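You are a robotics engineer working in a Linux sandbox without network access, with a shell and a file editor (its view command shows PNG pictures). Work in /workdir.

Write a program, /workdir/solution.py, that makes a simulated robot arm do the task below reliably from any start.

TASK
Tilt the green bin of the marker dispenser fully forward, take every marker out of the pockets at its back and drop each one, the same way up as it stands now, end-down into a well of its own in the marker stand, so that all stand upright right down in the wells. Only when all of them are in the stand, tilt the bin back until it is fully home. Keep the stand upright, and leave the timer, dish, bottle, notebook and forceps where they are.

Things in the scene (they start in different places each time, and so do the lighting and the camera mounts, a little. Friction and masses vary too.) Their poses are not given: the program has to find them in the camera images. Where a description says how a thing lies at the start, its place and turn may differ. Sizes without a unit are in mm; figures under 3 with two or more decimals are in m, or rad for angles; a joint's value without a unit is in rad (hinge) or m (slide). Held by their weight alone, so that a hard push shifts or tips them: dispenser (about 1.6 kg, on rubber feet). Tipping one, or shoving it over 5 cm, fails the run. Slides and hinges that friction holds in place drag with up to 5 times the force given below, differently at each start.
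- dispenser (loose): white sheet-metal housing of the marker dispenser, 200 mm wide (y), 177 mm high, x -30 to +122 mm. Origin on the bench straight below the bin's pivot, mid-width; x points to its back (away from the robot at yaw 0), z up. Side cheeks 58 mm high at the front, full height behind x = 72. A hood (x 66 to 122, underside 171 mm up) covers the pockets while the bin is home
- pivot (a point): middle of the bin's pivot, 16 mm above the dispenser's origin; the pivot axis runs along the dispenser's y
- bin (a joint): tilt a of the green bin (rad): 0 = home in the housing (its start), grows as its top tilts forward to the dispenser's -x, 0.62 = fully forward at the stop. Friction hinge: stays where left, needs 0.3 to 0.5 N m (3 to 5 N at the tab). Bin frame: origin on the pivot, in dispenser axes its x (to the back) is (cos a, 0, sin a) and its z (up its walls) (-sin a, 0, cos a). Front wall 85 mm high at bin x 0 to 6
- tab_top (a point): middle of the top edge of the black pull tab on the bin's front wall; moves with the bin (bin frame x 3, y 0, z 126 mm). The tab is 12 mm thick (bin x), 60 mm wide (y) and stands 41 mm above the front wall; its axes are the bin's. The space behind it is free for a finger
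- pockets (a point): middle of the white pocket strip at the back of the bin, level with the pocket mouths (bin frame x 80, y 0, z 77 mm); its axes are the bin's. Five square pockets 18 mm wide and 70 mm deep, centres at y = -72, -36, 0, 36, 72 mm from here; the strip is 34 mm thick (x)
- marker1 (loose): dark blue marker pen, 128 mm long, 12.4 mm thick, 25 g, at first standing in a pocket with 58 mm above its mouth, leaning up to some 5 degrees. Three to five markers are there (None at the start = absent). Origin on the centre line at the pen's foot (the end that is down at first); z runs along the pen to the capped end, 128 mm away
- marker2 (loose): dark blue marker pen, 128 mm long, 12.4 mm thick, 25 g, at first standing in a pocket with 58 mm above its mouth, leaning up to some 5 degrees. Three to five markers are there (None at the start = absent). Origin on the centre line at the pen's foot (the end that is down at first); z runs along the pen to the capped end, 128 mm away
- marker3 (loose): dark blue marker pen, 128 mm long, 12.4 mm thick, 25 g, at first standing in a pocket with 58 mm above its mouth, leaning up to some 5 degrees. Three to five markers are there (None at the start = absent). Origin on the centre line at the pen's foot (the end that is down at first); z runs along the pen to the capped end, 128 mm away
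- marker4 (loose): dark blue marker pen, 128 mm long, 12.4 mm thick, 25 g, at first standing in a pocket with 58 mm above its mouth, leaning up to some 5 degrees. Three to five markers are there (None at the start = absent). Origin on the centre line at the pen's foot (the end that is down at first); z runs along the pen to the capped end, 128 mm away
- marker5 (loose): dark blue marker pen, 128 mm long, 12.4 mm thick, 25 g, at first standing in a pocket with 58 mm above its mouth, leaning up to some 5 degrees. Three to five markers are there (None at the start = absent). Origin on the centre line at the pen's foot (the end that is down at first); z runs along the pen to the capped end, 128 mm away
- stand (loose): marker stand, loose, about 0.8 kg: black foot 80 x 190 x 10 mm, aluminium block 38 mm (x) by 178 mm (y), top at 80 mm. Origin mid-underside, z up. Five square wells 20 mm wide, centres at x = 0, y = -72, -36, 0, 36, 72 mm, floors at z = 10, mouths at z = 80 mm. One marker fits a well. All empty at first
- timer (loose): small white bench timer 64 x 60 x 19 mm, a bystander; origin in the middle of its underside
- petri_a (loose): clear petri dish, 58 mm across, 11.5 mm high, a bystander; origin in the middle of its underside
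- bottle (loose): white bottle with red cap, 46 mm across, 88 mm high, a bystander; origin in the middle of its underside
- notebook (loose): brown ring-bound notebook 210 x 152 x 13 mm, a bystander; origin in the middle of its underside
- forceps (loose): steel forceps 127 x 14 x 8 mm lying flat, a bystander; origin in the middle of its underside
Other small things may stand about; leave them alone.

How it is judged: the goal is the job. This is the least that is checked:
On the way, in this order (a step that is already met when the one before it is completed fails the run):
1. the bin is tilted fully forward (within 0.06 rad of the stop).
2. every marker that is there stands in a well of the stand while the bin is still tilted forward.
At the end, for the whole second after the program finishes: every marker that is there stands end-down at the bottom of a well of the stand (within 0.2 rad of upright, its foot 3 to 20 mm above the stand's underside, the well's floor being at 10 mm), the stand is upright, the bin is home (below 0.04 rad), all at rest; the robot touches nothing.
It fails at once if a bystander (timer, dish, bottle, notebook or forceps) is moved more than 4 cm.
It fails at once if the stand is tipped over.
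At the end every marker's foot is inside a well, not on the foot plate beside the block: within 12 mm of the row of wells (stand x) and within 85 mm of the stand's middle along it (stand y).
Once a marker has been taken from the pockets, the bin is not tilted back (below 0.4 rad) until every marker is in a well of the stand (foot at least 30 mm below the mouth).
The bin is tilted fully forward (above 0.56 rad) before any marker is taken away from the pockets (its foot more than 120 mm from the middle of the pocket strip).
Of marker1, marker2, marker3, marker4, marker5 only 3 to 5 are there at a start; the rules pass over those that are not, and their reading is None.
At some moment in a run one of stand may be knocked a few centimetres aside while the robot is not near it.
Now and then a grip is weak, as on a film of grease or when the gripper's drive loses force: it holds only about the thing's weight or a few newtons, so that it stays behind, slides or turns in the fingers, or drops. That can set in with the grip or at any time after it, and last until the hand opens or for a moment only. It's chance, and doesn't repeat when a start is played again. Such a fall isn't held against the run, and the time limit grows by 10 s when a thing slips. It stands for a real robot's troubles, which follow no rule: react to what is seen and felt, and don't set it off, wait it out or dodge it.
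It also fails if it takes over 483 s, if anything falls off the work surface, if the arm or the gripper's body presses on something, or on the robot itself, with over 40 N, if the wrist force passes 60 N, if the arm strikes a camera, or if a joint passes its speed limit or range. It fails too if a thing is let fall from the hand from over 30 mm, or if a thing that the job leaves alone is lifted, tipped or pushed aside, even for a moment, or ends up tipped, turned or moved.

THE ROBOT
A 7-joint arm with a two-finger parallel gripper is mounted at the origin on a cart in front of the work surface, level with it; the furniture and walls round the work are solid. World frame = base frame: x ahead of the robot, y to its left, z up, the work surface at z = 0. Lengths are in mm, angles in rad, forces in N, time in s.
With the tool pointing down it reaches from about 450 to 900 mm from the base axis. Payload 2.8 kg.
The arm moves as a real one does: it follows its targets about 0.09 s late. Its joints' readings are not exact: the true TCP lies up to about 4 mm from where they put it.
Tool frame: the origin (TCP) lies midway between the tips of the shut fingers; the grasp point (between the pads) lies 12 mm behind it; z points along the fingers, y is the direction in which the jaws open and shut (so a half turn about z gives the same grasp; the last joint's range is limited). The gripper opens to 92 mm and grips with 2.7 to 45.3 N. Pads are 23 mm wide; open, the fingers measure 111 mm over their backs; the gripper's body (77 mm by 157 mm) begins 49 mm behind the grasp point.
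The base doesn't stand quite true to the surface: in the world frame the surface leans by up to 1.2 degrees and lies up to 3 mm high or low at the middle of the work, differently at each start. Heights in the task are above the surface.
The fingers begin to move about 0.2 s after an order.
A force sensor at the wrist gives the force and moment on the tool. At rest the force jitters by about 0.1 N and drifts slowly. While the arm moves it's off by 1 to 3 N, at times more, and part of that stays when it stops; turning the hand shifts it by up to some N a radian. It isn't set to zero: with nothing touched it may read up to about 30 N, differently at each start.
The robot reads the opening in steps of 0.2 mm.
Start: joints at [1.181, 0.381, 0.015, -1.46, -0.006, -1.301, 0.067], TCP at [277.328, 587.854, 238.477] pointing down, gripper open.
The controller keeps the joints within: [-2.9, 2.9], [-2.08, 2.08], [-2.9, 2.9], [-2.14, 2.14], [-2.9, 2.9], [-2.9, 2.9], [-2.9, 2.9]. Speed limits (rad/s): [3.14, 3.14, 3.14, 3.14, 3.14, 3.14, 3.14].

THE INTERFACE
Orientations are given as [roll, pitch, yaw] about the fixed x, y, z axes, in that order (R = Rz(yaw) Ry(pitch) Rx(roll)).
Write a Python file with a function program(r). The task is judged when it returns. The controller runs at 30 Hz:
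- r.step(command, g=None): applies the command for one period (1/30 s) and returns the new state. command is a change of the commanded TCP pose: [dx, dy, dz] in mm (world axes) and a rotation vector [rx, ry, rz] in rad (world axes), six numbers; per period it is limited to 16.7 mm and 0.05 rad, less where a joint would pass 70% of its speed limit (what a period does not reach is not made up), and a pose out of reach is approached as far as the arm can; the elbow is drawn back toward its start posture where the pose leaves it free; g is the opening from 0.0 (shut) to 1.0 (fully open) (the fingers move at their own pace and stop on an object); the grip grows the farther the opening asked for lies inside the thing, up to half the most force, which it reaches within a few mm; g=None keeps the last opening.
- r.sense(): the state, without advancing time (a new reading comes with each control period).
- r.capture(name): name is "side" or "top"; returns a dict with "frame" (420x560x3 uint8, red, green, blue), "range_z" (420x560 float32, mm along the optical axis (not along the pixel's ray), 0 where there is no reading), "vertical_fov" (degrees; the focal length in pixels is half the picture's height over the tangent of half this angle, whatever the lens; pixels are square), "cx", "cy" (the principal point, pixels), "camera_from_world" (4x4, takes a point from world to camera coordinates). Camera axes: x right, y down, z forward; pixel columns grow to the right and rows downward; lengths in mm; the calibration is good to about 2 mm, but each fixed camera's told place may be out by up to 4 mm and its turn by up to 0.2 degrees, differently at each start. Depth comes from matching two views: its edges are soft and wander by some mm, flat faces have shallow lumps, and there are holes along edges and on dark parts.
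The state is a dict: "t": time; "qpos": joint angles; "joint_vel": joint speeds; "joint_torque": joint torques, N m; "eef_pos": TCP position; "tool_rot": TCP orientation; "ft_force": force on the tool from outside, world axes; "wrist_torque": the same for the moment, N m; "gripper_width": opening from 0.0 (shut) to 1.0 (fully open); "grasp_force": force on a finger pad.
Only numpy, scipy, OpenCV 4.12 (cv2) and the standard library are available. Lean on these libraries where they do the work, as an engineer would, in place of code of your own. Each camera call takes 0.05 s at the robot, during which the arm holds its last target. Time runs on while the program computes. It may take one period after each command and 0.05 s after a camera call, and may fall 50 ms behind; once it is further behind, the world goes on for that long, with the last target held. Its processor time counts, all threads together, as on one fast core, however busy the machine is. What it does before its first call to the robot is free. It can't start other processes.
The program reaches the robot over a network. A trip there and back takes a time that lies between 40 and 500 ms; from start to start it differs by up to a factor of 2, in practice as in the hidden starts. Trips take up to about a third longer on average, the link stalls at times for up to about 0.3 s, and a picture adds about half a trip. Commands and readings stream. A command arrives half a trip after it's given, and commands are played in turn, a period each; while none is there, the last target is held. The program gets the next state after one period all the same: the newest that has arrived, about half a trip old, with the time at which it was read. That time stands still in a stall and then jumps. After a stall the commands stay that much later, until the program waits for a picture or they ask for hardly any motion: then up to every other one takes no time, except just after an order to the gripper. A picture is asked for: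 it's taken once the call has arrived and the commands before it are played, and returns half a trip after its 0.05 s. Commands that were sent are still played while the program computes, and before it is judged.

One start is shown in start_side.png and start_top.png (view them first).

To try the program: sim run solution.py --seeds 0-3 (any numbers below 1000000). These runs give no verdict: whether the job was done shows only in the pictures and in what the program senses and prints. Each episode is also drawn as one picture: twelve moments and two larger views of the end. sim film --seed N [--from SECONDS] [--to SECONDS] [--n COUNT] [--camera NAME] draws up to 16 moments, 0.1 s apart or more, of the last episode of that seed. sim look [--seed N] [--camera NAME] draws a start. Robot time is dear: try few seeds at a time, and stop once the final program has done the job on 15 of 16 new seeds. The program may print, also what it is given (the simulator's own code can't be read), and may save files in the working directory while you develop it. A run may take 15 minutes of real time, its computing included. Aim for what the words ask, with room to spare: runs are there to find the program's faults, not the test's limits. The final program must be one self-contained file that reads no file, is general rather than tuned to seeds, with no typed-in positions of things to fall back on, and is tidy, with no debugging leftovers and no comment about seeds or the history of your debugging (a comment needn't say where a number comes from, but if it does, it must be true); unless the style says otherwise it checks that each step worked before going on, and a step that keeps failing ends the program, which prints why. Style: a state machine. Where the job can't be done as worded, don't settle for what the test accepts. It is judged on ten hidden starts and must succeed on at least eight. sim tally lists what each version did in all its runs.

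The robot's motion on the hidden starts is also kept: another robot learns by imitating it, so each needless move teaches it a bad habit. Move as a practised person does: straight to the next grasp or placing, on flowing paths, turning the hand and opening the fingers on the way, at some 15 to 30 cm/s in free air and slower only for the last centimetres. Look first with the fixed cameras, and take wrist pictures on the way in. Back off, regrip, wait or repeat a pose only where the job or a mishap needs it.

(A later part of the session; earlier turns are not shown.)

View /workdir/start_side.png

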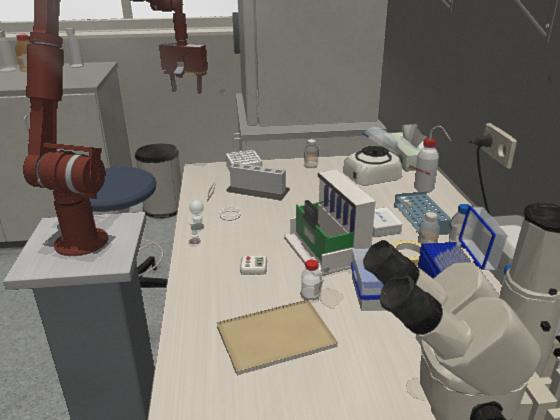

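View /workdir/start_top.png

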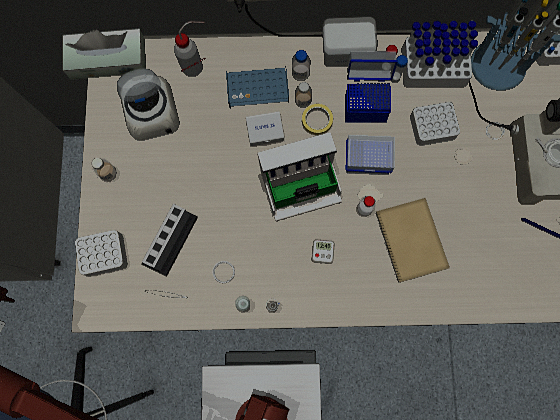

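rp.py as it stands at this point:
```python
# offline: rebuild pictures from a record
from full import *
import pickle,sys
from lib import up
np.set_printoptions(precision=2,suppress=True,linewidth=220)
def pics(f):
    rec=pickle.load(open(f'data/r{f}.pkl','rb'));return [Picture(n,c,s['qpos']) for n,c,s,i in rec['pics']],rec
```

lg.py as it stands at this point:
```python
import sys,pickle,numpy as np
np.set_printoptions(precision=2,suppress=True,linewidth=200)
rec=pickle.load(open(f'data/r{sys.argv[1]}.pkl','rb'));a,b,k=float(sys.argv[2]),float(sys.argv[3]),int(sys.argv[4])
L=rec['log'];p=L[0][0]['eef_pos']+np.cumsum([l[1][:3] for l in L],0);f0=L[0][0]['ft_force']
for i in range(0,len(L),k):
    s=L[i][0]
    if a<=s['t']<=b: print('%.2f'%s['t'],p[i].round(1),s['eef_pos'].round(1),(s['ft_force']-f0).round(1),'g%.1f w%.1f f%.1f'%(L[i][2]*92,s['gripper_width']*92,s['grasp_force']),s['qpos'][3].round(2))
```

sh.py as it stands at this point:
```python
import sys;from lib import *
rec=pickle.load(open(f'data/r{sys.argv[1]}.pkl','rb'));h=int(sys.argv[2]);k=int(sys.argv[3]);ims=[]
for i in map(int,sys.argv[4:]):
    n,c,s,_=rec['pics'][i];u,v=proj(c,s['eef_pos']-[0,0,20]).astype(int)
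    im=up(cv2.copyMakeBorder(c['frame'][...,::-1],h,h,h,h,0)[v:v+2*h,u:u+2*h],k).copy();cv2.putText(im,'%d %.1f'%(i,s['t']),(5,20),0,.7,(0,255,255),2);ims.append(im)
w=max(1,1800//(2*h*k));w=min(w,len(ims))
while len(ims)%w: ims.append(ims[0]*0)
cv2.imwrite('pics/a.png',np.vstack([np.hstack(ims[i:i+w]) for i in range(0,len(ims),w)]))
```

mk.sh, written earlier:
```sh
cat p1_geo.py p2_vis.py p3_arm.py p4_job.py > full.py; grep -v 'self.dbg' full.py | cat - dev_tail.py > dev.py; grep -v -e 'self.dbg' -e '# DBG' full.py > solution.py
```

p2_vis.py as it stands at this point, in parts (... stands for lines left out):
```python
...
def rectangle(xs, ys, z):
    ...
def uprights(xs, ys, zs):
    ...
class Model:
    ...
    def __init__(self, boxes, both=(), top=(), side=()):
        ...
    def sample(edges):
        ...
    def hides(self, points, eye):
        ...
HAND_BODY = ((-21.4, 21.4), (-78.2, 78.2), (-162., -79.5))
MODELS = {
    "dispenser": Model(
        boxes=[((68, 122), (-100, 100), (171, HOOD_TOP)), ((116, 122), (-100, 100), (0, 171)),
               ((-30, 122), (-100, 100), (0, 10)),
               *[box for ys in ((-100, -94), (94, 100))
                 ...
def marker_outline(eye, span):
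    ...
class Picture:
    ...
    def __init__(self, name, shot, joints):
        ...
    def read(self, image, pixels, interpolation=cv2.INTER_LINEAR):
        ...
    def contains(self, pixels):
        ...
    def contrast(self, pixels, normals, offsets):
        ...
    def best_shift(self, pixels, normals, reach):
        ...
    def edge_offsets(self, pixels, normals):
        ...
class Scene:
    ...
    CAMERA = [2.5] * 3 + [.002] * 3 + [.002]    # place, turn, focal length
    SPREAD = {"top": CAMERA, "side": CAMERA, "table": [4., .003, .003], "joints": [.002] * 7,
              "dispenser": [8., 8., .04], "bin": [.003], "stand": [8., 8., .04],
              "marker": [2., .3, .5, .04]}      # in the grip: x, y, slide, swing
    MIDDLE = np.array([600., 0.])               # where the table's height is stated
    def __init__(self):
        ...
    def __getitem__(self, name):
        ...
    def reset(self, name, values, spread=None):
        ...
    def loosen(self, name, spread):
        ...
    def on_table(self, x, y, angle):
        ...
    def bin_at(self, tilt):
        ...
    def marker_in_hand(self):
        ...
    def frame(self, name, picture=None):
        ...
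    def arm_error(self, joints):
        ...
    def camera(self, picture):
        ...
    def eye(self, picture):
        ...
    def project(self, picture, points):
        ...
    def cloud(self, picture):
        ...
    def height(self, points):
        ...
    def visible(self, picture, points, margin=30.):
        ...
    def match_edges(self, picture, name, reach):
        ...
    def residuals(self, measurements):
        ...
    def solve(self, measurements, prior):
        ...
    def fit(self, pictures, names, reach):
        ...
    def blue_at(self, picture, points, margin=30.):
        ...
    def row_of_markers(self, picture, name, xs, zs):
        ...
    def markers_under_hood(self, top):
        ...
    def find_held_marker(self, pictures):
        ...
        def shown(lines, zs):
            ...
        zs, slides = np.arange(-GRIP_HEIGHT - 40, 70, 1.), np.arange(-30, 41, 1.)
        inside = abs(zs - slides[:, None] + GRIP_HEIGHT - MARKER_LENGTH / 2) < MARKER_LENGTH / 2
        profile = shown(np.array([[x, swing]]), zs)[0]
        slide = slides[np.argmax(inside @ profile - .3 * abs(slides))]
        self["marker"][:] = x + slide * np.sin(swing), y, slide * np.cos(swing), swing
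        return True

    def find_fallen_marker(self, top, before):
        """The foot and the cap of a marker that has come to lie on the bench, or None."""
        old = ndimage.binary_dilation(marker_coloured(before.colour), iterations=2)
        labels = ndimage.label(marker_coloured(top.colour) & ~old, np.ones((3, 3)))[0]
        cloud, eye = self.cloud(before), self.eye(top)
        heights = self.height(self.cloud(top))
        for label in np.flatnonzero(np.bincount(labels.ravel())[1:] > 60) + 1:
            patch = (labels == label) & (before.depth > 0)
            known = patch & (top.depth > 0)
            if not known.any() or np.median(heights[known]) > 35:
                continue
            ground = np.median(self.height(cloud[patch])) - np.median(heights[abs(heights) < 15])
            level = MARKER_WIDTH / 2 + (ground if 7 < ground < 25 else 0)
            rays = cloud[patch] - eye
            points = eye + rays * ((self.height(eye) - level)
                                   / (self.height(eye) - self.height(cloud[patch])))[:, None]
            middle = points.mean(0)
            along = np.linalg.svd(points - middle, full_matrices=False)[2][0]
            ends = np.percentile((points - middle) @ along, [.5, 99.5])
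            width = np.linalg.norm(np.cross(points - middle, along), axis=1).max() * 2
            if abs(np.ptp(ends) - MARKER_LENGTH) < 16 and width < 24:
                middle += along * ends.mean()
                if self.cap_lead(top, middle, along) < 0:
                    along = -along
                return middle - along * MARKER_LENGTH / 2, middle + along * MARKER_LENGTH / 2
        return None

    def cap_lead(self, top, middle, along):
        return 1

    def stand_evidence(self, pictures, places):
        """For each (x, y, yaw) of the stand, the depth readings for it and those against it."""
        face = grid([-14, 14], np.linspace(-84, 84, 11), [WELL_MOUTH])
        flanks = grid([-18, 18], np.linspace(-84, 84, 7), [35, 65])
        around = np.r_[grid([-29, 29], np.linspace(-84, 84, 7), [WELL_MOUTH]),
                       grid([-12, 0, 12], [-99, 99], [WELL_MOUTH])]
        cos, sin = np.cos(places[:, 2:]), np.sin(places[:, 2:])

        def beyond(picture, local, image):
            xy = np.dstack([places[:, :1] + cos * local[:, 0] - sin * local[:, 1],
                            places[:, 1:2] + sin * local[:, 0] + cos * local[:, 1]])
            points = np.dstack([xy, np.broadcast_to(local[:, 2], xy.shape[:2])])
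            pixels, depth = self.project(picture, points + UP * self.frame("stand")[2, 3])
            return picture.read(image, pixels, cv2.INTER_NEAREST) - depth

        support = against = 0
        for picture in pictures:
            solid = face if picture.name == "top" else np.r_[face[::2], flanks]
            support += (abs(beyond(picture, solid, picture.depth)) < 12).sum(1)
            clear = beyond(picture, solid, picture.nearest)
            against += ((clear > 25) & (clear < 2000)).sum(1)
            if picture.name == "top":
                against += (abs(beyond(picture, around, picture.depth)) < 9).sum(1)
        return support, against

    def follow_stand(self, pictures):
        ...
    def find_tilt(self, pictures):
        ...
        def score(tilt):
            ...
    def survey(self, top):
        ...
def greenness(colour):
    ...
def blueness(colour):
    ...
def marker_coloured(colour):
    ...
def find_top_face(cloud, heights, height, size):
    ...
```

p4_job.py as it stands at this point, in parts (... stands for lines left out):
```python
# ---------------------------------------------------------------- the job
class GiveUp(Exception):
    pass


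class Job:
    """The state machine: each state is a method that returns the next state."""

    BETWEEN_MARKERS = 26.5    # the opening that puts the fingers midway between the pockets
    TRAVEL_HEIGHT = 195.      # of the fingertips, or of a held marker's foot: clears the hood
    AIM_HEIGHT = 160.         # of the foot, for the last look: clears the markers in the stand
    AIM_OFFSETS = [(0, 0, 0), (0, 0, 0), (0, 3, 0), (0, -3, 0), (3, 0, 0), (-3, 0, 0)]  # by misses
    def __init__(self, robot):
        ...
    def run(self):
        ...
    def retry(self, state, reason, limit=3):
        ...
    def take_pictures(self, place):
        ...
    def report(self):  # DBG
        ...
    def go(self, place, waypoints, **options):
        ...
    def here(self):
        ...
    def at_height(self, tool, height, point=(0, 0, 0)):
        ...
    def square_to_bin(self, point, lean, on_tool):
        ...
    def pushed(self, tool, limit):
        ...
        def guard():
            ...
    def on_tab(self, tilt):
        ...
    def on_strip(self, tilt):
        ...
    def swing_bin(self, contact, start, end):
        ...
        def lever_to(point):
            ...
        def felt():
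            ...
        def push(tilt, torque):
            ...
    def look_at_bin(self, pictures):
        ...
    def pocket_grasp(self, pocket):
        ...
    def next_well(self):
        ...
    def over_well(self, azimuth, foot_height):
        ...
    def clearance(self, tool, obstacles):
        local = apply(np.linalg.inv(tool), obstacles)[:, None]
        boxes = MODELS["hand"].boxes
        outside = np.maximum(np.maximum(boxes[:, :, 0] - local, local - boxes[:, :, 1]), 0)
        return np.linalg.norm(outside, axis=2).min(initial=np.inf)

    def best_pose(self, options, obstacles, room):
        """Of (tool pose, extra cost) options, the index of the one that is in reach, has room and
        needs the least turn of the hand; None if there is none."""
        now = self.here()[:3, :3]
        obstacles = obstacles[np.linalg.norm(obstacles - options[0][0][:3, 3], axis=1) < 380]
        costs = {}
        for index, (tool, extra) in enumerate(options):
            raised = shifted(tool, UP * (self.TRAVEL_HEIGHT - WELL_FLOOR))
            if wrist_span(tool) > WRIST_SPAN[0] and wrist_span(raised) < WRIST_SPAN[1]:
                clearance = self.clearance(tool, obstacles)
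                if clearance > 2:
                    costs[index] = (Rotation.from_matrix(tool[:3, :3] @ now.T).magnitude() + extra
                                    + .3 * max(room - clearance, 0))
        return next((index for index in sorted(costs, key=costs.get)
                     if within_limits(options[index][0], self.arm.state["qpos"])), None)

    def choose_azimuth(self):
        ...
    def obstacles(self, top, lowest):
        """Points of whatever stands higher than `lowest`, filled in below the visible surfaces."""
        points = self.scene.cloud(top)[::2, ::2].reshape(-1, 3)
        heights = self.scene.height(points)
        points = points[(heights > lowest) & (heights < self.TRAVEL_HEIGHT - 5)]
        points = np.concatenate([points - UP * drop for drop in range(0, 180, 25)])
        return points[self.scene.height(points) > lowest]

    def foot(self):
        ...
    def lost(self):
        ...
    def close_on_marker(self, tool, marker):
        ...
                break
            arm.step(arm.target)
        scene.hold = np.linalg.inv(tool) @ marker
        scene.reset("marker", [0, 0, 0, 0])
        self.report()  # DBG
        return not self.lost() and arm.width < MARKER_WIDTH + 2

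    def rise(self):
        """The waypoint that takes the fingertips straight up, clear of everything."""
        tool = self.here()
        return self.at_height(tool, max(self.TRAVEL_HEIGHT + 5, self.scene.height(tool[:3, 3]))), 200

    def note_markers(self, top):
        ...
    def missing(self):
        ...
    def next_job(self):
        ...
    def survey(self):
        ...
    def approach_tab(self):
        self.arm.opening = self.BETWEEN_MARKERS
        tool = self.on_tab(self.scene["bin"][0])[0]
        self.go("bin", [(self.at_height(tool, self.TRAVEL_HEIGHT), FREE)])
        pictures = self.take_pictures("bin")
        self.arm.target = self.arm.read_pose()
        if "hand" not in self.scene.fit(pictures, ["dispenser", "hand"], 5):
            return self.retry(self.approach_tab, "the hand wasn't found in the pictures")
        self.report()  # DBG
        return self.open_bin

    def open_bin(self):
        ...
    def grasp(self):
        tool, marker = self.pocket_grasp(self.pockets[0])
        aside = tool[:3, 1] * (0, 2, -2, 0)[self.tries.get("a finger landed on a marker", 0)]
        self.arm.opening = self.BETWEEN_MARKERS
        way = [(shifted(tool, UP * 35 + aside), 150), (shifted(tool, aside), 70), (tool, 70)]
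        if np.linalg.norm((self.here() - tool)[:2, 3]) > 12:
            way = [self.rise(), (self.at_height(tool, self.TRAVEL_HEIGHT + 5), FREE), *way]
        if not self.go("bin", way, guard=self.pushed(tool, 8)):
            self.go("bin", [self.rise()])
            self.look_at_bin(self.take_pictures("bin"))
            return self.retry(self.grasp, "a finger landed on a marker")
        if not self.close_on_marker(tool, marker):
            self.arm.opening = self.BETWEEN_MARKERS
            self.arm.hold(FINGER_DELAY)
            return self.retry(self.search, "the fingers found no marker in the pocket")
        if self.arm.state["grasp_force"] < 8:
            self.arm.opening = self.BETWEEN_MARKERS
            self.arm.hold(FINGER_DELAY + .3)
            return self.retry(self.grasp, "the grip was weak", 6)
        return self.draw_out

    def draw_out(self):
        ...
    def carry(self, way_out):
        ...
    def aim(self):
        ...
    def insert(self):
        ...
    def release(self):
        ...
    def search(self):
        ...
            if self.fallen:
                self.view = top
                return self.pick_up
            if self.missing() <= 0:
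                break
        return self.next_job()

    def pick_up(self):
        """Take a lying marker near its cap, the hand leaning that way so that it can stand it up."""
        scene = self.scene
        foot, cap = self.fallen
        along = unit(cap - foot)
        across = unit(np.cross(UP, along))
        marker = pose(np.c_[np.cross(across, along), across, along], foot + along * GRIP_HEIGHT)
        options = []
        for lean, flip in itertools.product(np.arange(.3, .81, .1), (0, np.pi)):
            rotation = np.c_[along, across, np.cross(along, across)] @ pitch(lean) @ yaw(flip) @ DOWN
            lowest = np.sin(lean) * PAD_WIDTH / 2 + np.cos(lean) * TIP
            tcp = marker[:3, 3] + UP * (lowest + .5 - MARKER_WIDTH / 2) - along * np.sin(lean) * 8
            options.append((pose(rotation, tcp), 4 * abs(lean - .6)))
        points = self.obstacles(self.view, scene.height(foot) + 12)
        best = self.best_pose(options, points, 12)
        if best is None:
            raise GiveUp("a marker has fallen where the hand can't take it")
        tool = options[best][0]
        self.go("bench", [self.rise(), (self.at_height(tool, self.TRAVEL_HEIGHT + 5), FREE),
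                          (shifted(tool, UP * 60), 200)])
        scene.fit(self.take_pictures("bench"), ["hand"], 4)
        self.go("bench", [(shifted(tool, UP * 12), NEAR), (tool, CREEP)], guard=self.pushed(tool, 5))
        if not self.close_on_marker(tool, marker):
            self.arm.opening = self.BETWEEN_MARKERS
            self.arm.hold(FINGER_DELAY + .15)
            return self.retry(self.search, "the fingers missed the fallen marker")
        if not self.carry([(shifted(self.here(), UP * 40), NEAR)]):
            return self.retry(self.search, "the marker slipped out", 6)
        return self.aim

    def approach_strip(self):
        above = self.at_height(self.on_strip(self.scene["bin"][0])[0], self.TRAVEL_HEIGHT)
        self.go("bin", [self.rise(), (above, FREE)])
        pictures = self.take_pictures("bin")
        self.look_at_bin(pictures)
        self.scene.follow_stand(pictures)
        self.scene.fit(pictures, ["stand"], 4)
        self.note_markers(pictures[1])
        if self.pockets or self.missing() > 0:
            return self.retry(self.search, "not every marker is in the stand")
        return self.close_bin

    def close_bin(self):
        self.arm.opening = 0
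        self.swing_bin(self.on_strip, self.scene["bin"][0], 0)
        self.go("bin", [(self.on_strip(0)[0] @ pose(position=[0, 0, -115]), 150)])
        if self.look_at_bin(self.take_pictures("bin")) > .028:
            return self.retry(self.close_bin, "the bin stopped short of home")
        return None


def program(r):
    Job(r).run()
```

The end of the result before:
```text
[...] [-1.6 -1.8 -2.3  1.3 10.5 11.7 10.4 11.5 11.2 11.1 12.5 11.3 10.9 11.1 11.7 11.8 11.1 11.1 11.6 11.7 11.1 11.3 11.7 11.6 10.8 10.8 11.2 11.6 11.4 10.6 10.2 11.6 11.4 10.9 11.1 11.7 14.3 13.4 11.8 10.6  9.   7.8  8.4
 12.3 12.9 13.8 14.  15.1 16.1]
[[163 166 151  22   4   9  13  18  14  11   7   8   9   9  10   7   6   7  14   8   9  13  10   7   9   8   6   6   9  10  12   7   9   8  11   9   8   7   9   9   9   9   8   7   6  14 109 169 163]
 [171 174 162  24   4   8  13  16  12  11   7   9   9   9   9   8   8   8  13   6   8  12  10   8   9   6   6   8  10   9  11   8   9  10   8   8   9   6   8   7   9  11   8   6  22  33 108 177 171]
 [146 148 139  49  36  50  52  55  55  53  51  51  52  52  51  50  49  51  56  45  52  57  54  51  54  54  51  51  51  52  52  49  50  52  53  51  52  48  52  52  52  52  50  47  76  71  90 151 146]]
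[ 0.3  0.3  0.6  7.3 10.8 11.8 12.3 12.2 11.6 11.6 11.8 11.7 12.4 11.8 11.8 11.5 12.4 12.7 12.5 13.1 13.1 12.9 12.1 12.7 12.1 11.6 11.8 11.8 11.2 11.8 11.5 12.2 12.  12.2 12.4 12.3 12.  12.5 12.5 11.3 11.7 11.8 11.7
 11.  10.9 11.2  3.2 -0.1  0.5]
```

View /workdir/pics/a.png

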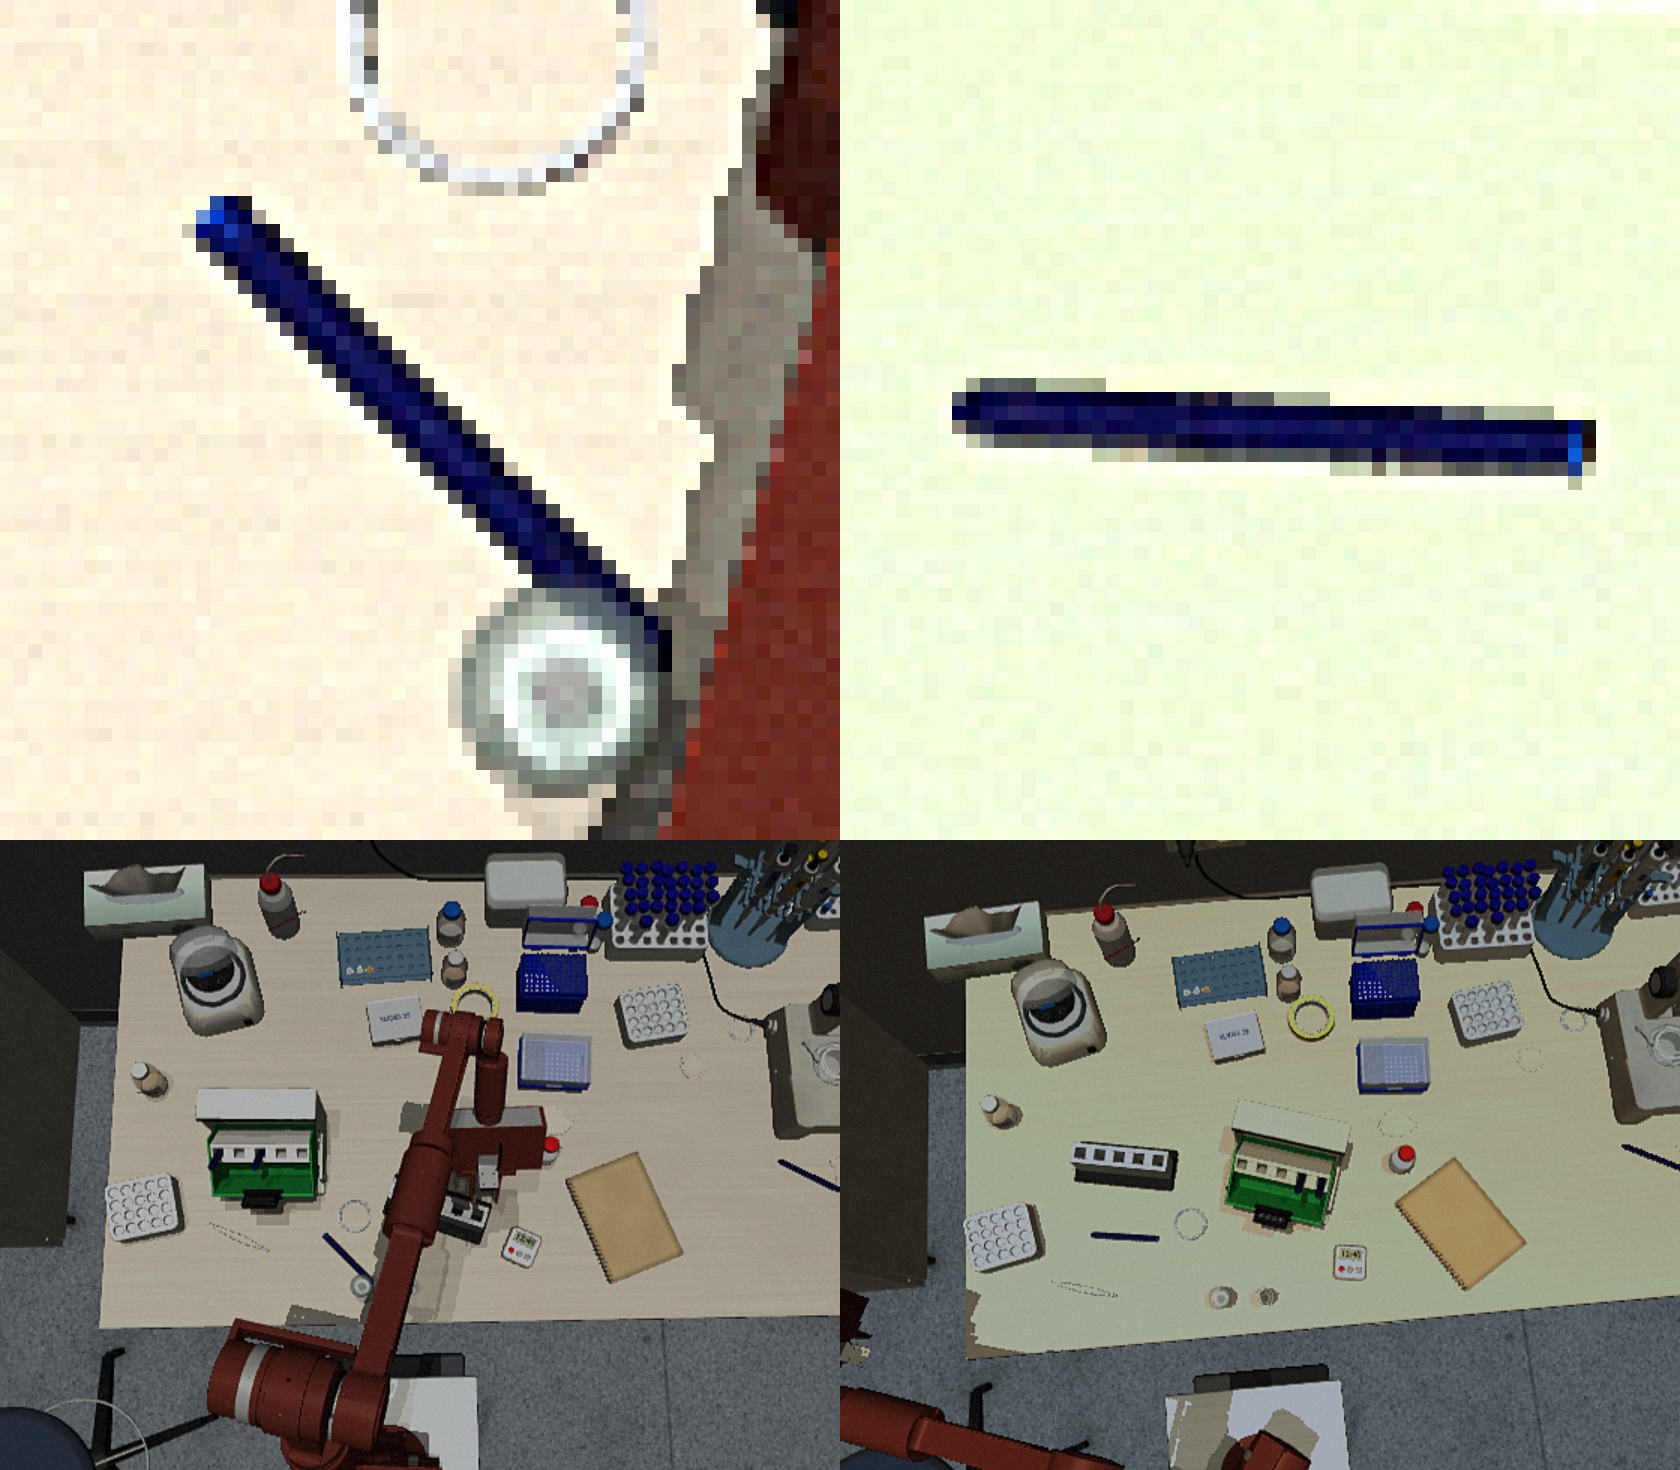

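```bash
cd /workdir; python3 - <<'E'
s=open('p2_vis.py').read()
a=s.index("    def find_fallen_marker");b=s.index("    def stand_evidence")
s=s[:a]+'''    def relief(self, top):
        """Every pixel's height above the bench as this picture's own depth shows it."""
        heights = cv2.medianBlur(np.float32(self.height(self.cloud(top))), 3)
        return heights - np.median(heights[abs(heights) < 15])

    def find_fallen_marker(self, top, before):
        """The foot and the cap of a marker that has come to lie on the bench, or None."""
        old = ndimage.binary_dilation(marker_coloured(before.colour), iterations=2)
        labels = ndimage.label(marker_coloured(top.colour) & ~old, np.ones((3, 3)))[0]
        cloud, eye = self.cloud(before), self.eye(top)
        now, earlier = self.relief(top), self.relief(before)
        for label in np.flatnonzero(np.bincount(labels.ravel())[1:] > 60) + 1:
            patch = (labels == label) & (before.depth > 0)
            if not patch.any() or np.percentile(now[patch], 25) > 35:
                continue
            ground = np.median(earlier[patch])
            level = MARKER_WIDTH / 2 + (ground if 7 < ground < 25 else 0)
            reach = (self.height(eye) - level) / (self.height(eye) - self.height(cloud[patch]))
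            points = eye + (cloud[patch] - eye) * reach[:, None]
            middle = points.mean(0)
            along = np.linalg.svd(points - middle, full_matrices=False)[2][0]
            extent = np.percentile((points - middle) @ along, [.5, 99.5])
            width = 2 * np.linalg.norm(np.cross(points - middle, along), axis=1).max()
            if abs(np.ptp(extent) - MARKER_LENGTH) < 16 and width < 24:
                ends = middle + np.outer(extent.mean() + np.array([-.5, .5]) * MARKER_LENGTH, along)
                # The foot has a plug of a brighter blue.
                around = self.project(top, ends)[0][:, None] + grid(range(-3, 4), range(-3, 4))
                colour = top.read(top.colour, around, cv2.INTER_NEAREST)
                return sorted_ends(ends, np.sort(colour[..., 2] - colour[..., 0])[:, -2:].sum(1))
        return None

    def bare_spots(self, top):
        """Places on the bench, well within reach, with room for a marker to lie any way round."""
        cloud = self.cloud(top)
        plain = cv2.morphologyEx(top.colour[..., 1], cv2.MORPH_GRADIENT, np.ones((3, 3))) < 45
        bare = ndimage.median_filter(plain & (abs(self.relief(top)) < 7), 3)
        room = ndimage.distance_transform_edt(bare) * top.depth / top.focal
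        good = (room > MARKER_LENGTH / 2 + 8) & (abs(np.linalg.norm(cloud, axis=2) - 620) < 130)
        return cloud[::6, ::6][good[::6, ::6]][:, :2]

'''.replace("return sorted_ends(ends, np.sort(colour[..., 2] - colour[..., 0])[:, -2:].sum(1))","plug = np.sort(colour[..., 2] - colour[..., 0])[:, -2:].sum(1)\n                print('   plug',plug)  # DBG\n                return tuple(ends[np.argsort(-plug)])")+s[b:]
open('p2_vis.py','w').write(s)
s=open('p4_job.py').read()
a=s.index("    def pick_up");b=s.index("    def approach_strip")
s=s[:a]+'''    def pick_up(self):
        """Take a lying marker near its cap, the hand leaning that way so that it can stand it up.
        If that is out of reach, take it any other way, to lay it down somewhere better."""
        scene = self.scene
        foot, cap = self.fallen
        points = self.obstacles(self.view, scene.height(foot) + 2)
        marker = lying_frame(foot, cap)
        local = apply(np.linalg.inv(marker), points)
        points = points[(np.hypot(local[:, 0], local[:, 1]) > 16)
                        | (abs(local[:, 2] + GRIP_HEIGHT - MARKER_LENGTH / 2) > MARKER_LENGTH / 2 + 10)]
        for places, leans, then in (([0], np.arange(.3, .81, .1), self.lift),
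                                    ([0, -40, -80], [-.8, -.55, -.3, 0, .3, .55, .8], self.lay_better)):
            options = [(lying_grasp(marker, place, lean, flip), 3 * abs(lean - np.mean(leans)))
                       for place, lean, flip in itertools.product(places, leans, (0, np.pi))]
            best = self.best_pose(options, points, 12)
            if best is not None:
                break
        else:
            print("A marker has fallen where the hand can't take it.")
            return self.next_job()
        tool, self.around = options[best][0], points
        self.go("bench", [self.rise(), (self.at_height(tool, self.TRAVEL_HEIGHT + 5), FREE),
                          (shifted(tool, UP * 60), 200)])
        scene.fit(self.take_pictures("bench"), ["hand"], 4)
        self.go("bench", [(shifted(tool, UP * 10), NEAR), (tool, CREEP)], guard=self.pushed(tool, 5))
        if self.close_on_marker(tool, marker):
            return then
        self.let_go()
        return self.retry(self.search, "the fingers missed the fallen marker")

    def lift(self):
        if self.carry([(shifted(self.here(), UP * 40), NEAR)]):
            return self.aim
        return self.retry(self.search, "the marker slipped out", 6)

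    def lay_better(self):
        """Lay the held marker on a bare spot with its cap pointing away from the robot."""
        scene, options = self.scene, []
        here = self.here()
        spots = sorted(scene.bare_spots(self.view), key=lambda xy: np.linalg.norm(xy - here[:2, 3]))
        for (x, y), angle in itertools.product(spots[:40:4], np.linspace(-1.2, 1.2, 5)):
            bench = scene.on_table(x, y, np.arctan2(y, x) + angle)
            marker = lying_frame(*apply(bench, [[end * MARKER_LENGTH / 2, 0, MARKER_WIDTH / 2 + 1]
                                                for end in (-1, 1)]))
            if self.clearance(lying_grasp(marker, 0, .5, np.pi), self.around) > 12:
                options.append((marker @ np.linalg.inv(scene.hold), .5 * abs(angle)))
        best = self.best_pose(options, self.around, 12)
        tool = here if best is None else options[best][0]
        if best is not None:
            self.go("bench", [self.rise(), (self.at_height(tool, self.TRAVEL_HEIGHT + 5), FREE),
                              (shifted(tool, UP * 12), 200), (tool, 30)], guard=self.lost)
        self.let_go()
        return self.retry(self.search, "a fallen marker lay awkwardly")

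'''+s[b:]
s=s.replace('''            self.arm.opening = self.BETWEEN_MARKERS
            self.arm.hold(FINGER_DELAY)
''','''            self.let_go()
''').replace('''            self.arm.opening = self.BETWEEN_MARKERS
            self.arm.hold(FINGER_DELAY + .3)
''','''            self.let_go()
''').replace('''        self.arm.opening = self.BETWEEN_MARKERS
        self.arm.hold(FINGER_DELAY + .15)
''','''        self.let_go()
''').replace('''    def rise(self):''','''    def let_go(self):
        self.arm.opening = self.BETWEEN_MARKERS
        self.arm.hold(FINGER_DELAY + .15)

    def rise(self):''')
s=s.replace('''        heights = self.scene.height(points)
''','''        heights = self.scene.relief(top)[::2, ::2].ravel()
''').replace('''        points = points[(heights > lowest) & (heights < self.TRAVEL_HEIGHT - 5)]
''','''        standing = (heights > lowest) & (heights < self.TRAVEL_HEIGHT - 5)
        points = points[standing & (top.depth[::2, ::2].ravel() > 0)]
''')
s=s.replace('''        obstacles = obstacles[np.linalg.norm(obstacles - options[0][0][:3, 3], axis=1) < 380]
''','')
s=s.replace('''        local = apply(np.linalg.inv(tool), obstacles)[:, None]
''','''        local = apply(np.linalg.inv(tool), obstacles)
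        local = local[(abs(local[:, :2]) < [80, 100]).all(1), None]
''')
s=s.replace('''class Job:''','''def lying_frame(foot, cap):
    """The frame of a lying marker: at the place for the fingers, z to its cap, x downward."""
    along = unit(cap - foot)
    across = unit(np.cross(UP, along))
    return pose(np.c_[np.cross(across, along), across, along], foot + along * GRIP_HEIGHT)


def lying_grasp(marker, place, lean, flip):
    """The tool pose at `place` along a lying marker, leaning toward its cap, tips on the bench."""
    lift = abs(np.sin(lean)) * PAD_WIDTH / 2 + np.cos(lean) * TIP + .5 - MARKER_WIDTH / 2
    return marker @ pose(pitch(lean - np.pi / 2) @ yaw(flip) @ DOWN,
                         [-lift, 0, place - 8 * np.sign(lean)])


class Job:''')
open('p4_job.py','w').write(s)
E
sh mk.sh; cat dev.py inj1.py > devi.py; sim run devi.py --seeds 7-8 | grep -v ' ff '| cut -c1-200
```

```text
seed 7: ran (101.74 s, 1.97 s of it while the program computed)
  peaks (forces smoothed over 0.04 s; joint_speed as a share of its limit): {'wrist_N': 47.52, 'joint_speed': 0.34}
  printed:
    0.0 survey
    [0, 2, 4] [0, 2, 4, 1, 3]
    1.0 approach_tab
       drift [0. 0. 0.] err [0.1 1.  0.4] D [515.5  215.4   -0.01] S [ 505.09 -109.8    -0.33] bin [0.] M [0. 0. 0. 0.] w26.5 f0.0
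    4.7 open_bin
       drift [0.  0.1 0.1] err [0.6 1.1 0.8] D [516.03 216.12  -0.02] S [ 505.34 -108.87   -0.33] bin [0.608] M [0. 0. 0. 0.] w26.5 f0.0
    12.8 grasp
       drift [-0.1  0.3 -0.2] err [0.6 1.2 0.7] D [516.03 216.14  -0.02] S [454.98 -93.2   -0.33] bin [0.608] M [0. 0. 0. 0.] w11.8 f22.6
    15.1 draw_out
    INJECT
    At 17.4 s the marker slipped out.
    17.4 search
       seen [False, False, True, False, True] [False, False, None, None, None]
       plug [250.  32.]
       fallen (array([412.383184  ,  99.9257025 ,   4.94249612]), array([309.93228153,  23.23529893,   2.41374484]))
    18.9 pick_up
       drift [-0.9  0.3  2.6] err [1.6 1.1 0.9] D [515.75 215.62  -0.02] S [452.69 -92.95  -0.33] bin [0.607] M [0. 0. 0. 0.] w11.4 f23.0
    25.0 lay_better
    At 30.6 s a fallen marker lay awkwardly.
    30.6 search
       seen [False, False, True, False, True] [False, False, False, False, False]
       plug [ 70. 101.]
       fallen (array([ 331.24232932, -688.97579422,   -6.49294102]), array([ 409.480302  , -587.70218873,   -3.94805148]))
    33.1 pick_up
       drift [0.4 0.  2.1] err [ 0.1 -2.8  2.1] D [517.17 214.64  -0.02] S [454.39 -93.82  -0.33] bin [0.604] M [0. 0. 0. 0.] w11.8 f23.0
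    39.2 lay_better
    At 44.3 s a fallen marker lay awkwardly.
    44.3 search
       seen [False, False, True, False, True] [None, False, False, False, False]
       fallen None
       seen [False, False, True, False, True] [False, False, False, False, False]
       plug [151.  87.]
       fallen (array([ 671.43588847, -123.86341993,    8.02038366]), array([ 593.05584964, -225.03138991,    5.65155193]))
    51.8 pick_up
       drift [ 0.4  0.2 -0.4] err [ 2.3 -2.   2.2] D [516.99 214.46  -0.02] S [454.13 -94.04  -0.33] bin [0.604] M [0. 0. 0. 0.] w11.8 f23.4
    60.2 lift
    63.2 aim
       drift [-0.2  0.1 -0. ] err [ 2.8 -0.3  1.9] D [516.96 214.7   -0.02] S [453.81 -93.68  -0.33] bin [0.605] M [-0.78  0.02  1.    0.  ] w11.8 f22.6
       seen [None, False, True, False, True] [True, False, False, None, None]
    64.8 insert
       force [1.  0.9 1.8]
    67.2 release
    67.5 grasp
       drift [-0.1  0.1 -0.6] err [2.9 0.6 2.8] D [516.98 214.73  -0.02] S [454.17 -93.78  -0.33] bin [0.605] M [0. 0. 0. 0.] w11.8 f22.6
    71.5 draw_out
    74.0 aim
       drift [-0. -0. -0.] err [ 2.3 -1.1  1.7] D [520.39 214.71  -0.  ] S [454.16 -93.5   -0.33] bin [0.605] M [ 3.77 -0.   -1.   -0.03] w11.8 f22.6
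       seen [False, False, False, False, True] [True, False, False, False, None]
    75.5 insert
       force [0.8 0.8 0.9]
    77.8 release
    78.2 grasp
       drift [-0.6 -0.3 -0.5] err [2.9 1.1 2.5] D [520.42 214.74  -0.  ] S [454.32 -93.55  -0.33] bin [0.605] M [0. 0. 0. 0.] w11.8 f22.6
    82.1 draw_out
    84.7 aim
       drift [ 0.  -0.  -0.1] err [ 2.4 -0.8  1.5] D [520.89 214.26   0.01] S [454.26 -93.33  -0.33] bin [0.605] M [ 0.58 -0.    1.   -0.01] w11.8 f22.6
       seen [False, False, False, False, False] [True, False, True, False, None]
    86.1 insert
       force [0.6 0.9 1.2]
    88.6 release
    88.9 approach_strip
       drift [-0.   0.1  0.1] err [2.8 0.4 2.5] D [521.04 213.36   0.01] S [454.32 -93.29  -0.33] bin [0.601] M [ 0.63 -0.    1.   -0.01] w26.5 f0.0
       seen [False, None, False, None, None] [True, False, True, False, True]
    92.0 close_bin
       drift [-0.1 -0.   0.1] err [2.7 0.9 3.1] D [520.99 213.55   0.02] S [454.25 -93.28  -0.33] bin [0.008] M [ 0.68 -0.    1.   -0.01] w0.5 f0.0
    Done: every marker is in the stand and the bin is home.
    saved data/r2166.pkl
seed 8: ran (47.77 s, 1.54 s of it while the program computed)
  peaks (forces smoothed over 0.04 s; joint_speed as a share of its limit): {'wrist_N': 42.32, 'joint_speed': 0.46}
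  printed:
    0.0 survey
    [2, 1, 0] [4, 2, 0, 3, 1]
    0.8 approach_tab
       drift [0. 0. 0.] err [ 0.5 -0.6  0.5] D [492.98 -76.34  -0.32] S [580.87 210.58  -0.19] bin [0.] M [0. 0. 0. 0.] w26.5 f0.0
    5.1 open_bin
       drift [ 0.1 -0.4  0.2] err [ 0.9 -0.4  0.8] D [492.97 -75.77  -0.32] S [580.92 210.69  -0.19] bin [0.602] M [0. 0. 0. 0.] w26.5 f0.0
    12.5 grasp
       drift [ 0.1  0.2 -0.2] err [ 1.  -0.4  0.7] D [492.97 -75.77  -0.32] S [580.94 210.69  -0.19] bin [0.602] M [0. 0. 0. 0.] w12.0 f22.6
    14.5 draw_out
    INJECT
    At 16.8 s the marker slipped out.
    16.8 search
       seen [True, True, False, False, False] [False, False, None, None, False]
       fallen None
       seen [True, True, False, False, False] [False, False, False, False, False]
       plug [191. 105.]
       fallen (array([445.92072409, 127.70694259,   2.97308514]), array([437.85643851, 255.45263781,   3.04128182]))
    21.3 pick_up
       drift [-0.7 -1.2  1.3] err [3.1 1.4 1.2] D [494.1  -77.05  -0.32] S [581.72 208.71  -0.19] bin [0.6] M [0. 0. 0. 0.] w11.7 f22.9
    27.4 lift
    30.4 aim
    At 31.4 s the marker in the hand couldn't be made out.
    31.4 aim
    At 32.5 s the marker in the hand couldn't be made out.
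    32.5 aim
    At 33.7 s the marker in the hand couldn't be made out.
    33.7 aim
       drift [ 0.1 -0.   0.1] err [ 3.8 -2.6 -0.4] D [494.7  -78.43  -0.32] S [609.7  242.38  -0.12] bin [0.599] M [-1.36 -0.08 -1.    0.  ] w11.7 f22.6
       seen [True, True, False, False, False] [None, None, None, None, False]
    34.8 insert
       force [1.2 0.9 1. ]
    37.6 release
    37.9 grasp
       drift [0.1 0.  0. ] err [ 3.1 -3.   1. ] D [494.7  -78.45  -0.32] S [604.75 243.1   -0.19] bin [0.599] M [0. 0. 0. 0.] w11.8 f22.6
    42.2 draw_out
    45.1 aim
    At 46.1 s the marker in the hand couldn't be made out.
    Stopped: again and again the marker in the hand couldn't be made out.
    saved data/r2167.pkl
seed 7 drawn, picture: /workdir/pics/film_28_7.png
seed 8 drawn, picture: /workdir/pics/film_28_8.png
2 run
```

View /workdir/pics/film_28_7.png

```bash
cd /workdir; python3 -c "
from rp import *
for f in (2166,2167):
  P,rec=pics(f);print([(i,x[0],round(x[2]['t'],1)) for i,x in enumerate(rec['pics'])])"; python3 lg.py 2166 25 30.7 8;  python3 sh.py 2167 60 5 12 18 21 13 19 22
```

View /workdir/pics/a.png

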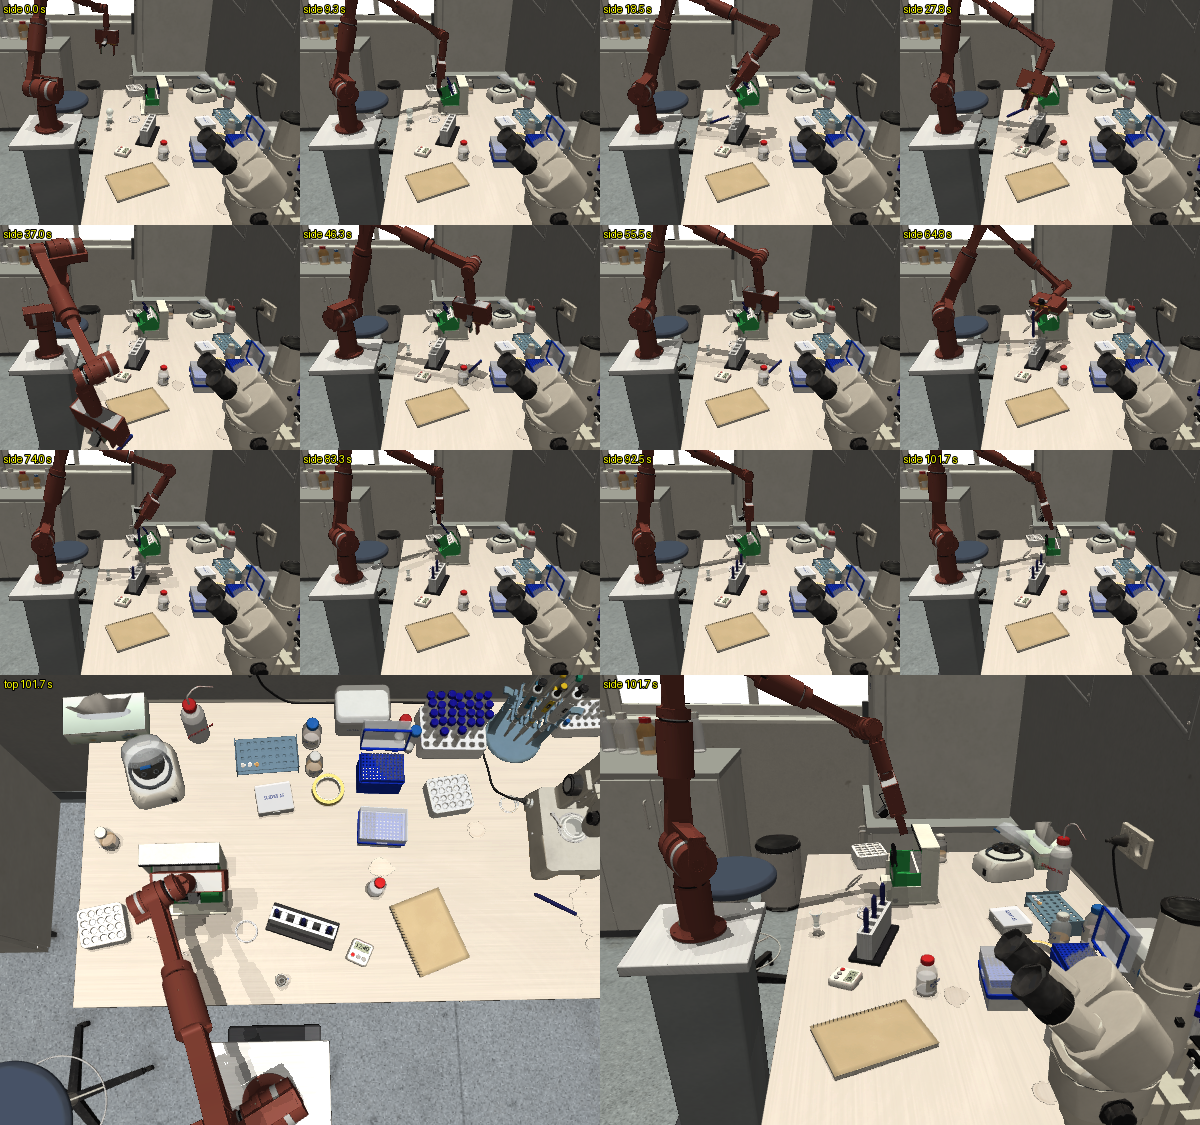

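```text
[(0, 'side', 0.4), (1, 'top', 1.0), (2, 'side', 4.0), (3, 'top', 4.7), (4, 'side', 12.2), (5, 'top', 12.8), (6, 'top', 15.1), (7, 'top', 18.9), (8, 'side', 21.9), (9, 'top', 22.5), (10, 'top', 25.0), (11, 'top', 33.1), (12, 'side', 36.0), (13, 'top', 36.7), (14, 'top', 39.2), (15, 'top', 47.0), (16, 'top', 51.8), (17, 'side', 57.0), (18, 'top', 57.7), (19, 'top', 60.2), (20, 'side', 64.1), (21, 'top', 64.8), (22, 'top', 71.5), (23, 'side', 74.8), (24, 'top', 75.5), (25, 'top', 82.1), (26, 'side', 85.5), (27, 'top', 86.1), (28, 'side', 91.3), (29, 'top', 92.0), (30, 'side', 99.4), (31, 'top', 100.0)]
[(0, 'side', 0.3), (1, 'top', 0.8), (2, 'side', 4.7), (3, 'top', 5.1), (4, 'side', 12.0), (5, 'top', 12.5), (6, 'top', 14.5), (7, 'top', 18.2), (8, 'top', 21.3), (9, 'side', 24.6), (10, 'top', 25.0), (11, 'top', 27.4), (12, 'side', 31.0), (13, 'top', 31.4), (14, 'side', 32.1), (15, 'top', 32.5), (16, 'side', 33.3), (17, 'top', 33.7), (18, 'side', 34.4), (19, 'top', 34.8), (20, 'top', 42.2), (21, 'side', 45.7), (22, 'top', 46.1)]
25.23 [385.3  81.6   7.7] [385.   80.5   7.9] [ 1.2  2.4 11.5] g6.2 w11.4 f23.0 -1.98
25.48 [385.4  81.6  48.5] [385.   80.6   7.9] [ 1.   2.5 11.8] g6.2 w11.4 f23.0 -1.98
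25.73 [385.5  81.7 101.9] [385.   80.6   8.9] [ 0.6 -0.6 -1.3] g6.2 w11.2 f22.6 -1.98
26.01 [385.7  81.8 155.2] [384.2  79.6  51.3] [ 0.7  0.1 -2. ] g6.2 w11.2 f22.6 -1.97
26.29 [385.9  65.1 195.9] [384.6  79.7 105.4] [-0.8 -0.8 -1.3] g6.2 w11.2 f22.6 -1.93
26.56 [386.4  -3.5 197.4] [384.9  79.9 157.9] [ 0.9 -0.5 -1.4] g6.2 w11.2 f22.6 -1.89
26.80 [386.8 -75.5 196.4] [385.9  64.7 193.9] [-1.7  1.3 -0.6] g6.2 w11.2 f22.6 -1.87
27.09 [ 387.3 -147.5  195.4] [387.6  -9.5 197.7] [ 0.5 -0.8 -0.8] g6.2 w11.2 f22.6 -1.9
27.34 [ 387.8 -219.5  194.3] [388.2 -77.1 196.7] [ 0.4  0.4 -1.5] g6.2 w11.2 f22.6 -1.92
27.61 [ 388.3 -291.5  193.3] [ 387.3 -149.   195.9] [-0.1 -0.5 -0.7] g6.2 w11.2 f22.6 -1.92
27.86 [ 388.8 -363.4  192.3] [ 387.3 -216.2  194.5] [ 0.4 -0.1 -0.3] g6.2 w11.2 f22.6 -1.9
28.16 [ 389.3 -435.4  191.2] [ 388.  -296.9  193.3] [-0.2 -1.2 -1.3] g6.2 w11.2 f22.6 -1.85
28.43 [ 389.8 -507.4  190.2] [ 388.9 -361.8  192.3] [-0.8  0.3 -0.7] g6.2 w11.2 f22.6 -1.8
28.68 [ 390.3 -578.8  188.7] [ 389.  -429.6  191.5] [-0.9  0.6 -2.5] g6.2 w11.2 f22.6 -1.72
28.95 [ 390.4 -609.2  157.5] [ 388.3 -504.7  191.1] [ 0.4 -0.7 -0.8] g6.2 w11.2 f22.6 -1.62
29.23 [ 390.2 -609.4  104.2] [ 388.7 -578.3  189.7] [-0.5  0.1 -0.7] g6.2 w11.2 f22.6 -1.5
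29.48 [ 390.1 -609.4   50.9] [ 389.2 -611.7  161.3] [0.7 0.1 1. ] g6.2 w11.2 f22.6 -1.47
29.76 [ 389.9 -609.4    9.8] [ 393.6 -609.9  106.1] [ 0.  -0.4 -0.3] g6.2 w11.2 f22.6 -1.51
30.00 [ 389.9 -609.4    0.4] [ 393.6 -609.8   57.6] [ 0.4  0.  -0.3] g6.2 w11.2 f22.6 -1.54
30.27 [ 389.9 -609.4   -2. ] [ 390.9 -610.1   11.5] [ 0.1 -0.  -0.7] g6.2 w11.2 f22.6 -1.56
30.54 [ 389.9 -609.4   -2. ] [ 390.6 -611.     1.5] [ 0.2  0.  -0.7] g26.5 w11.2 f22.6 -1.56
```

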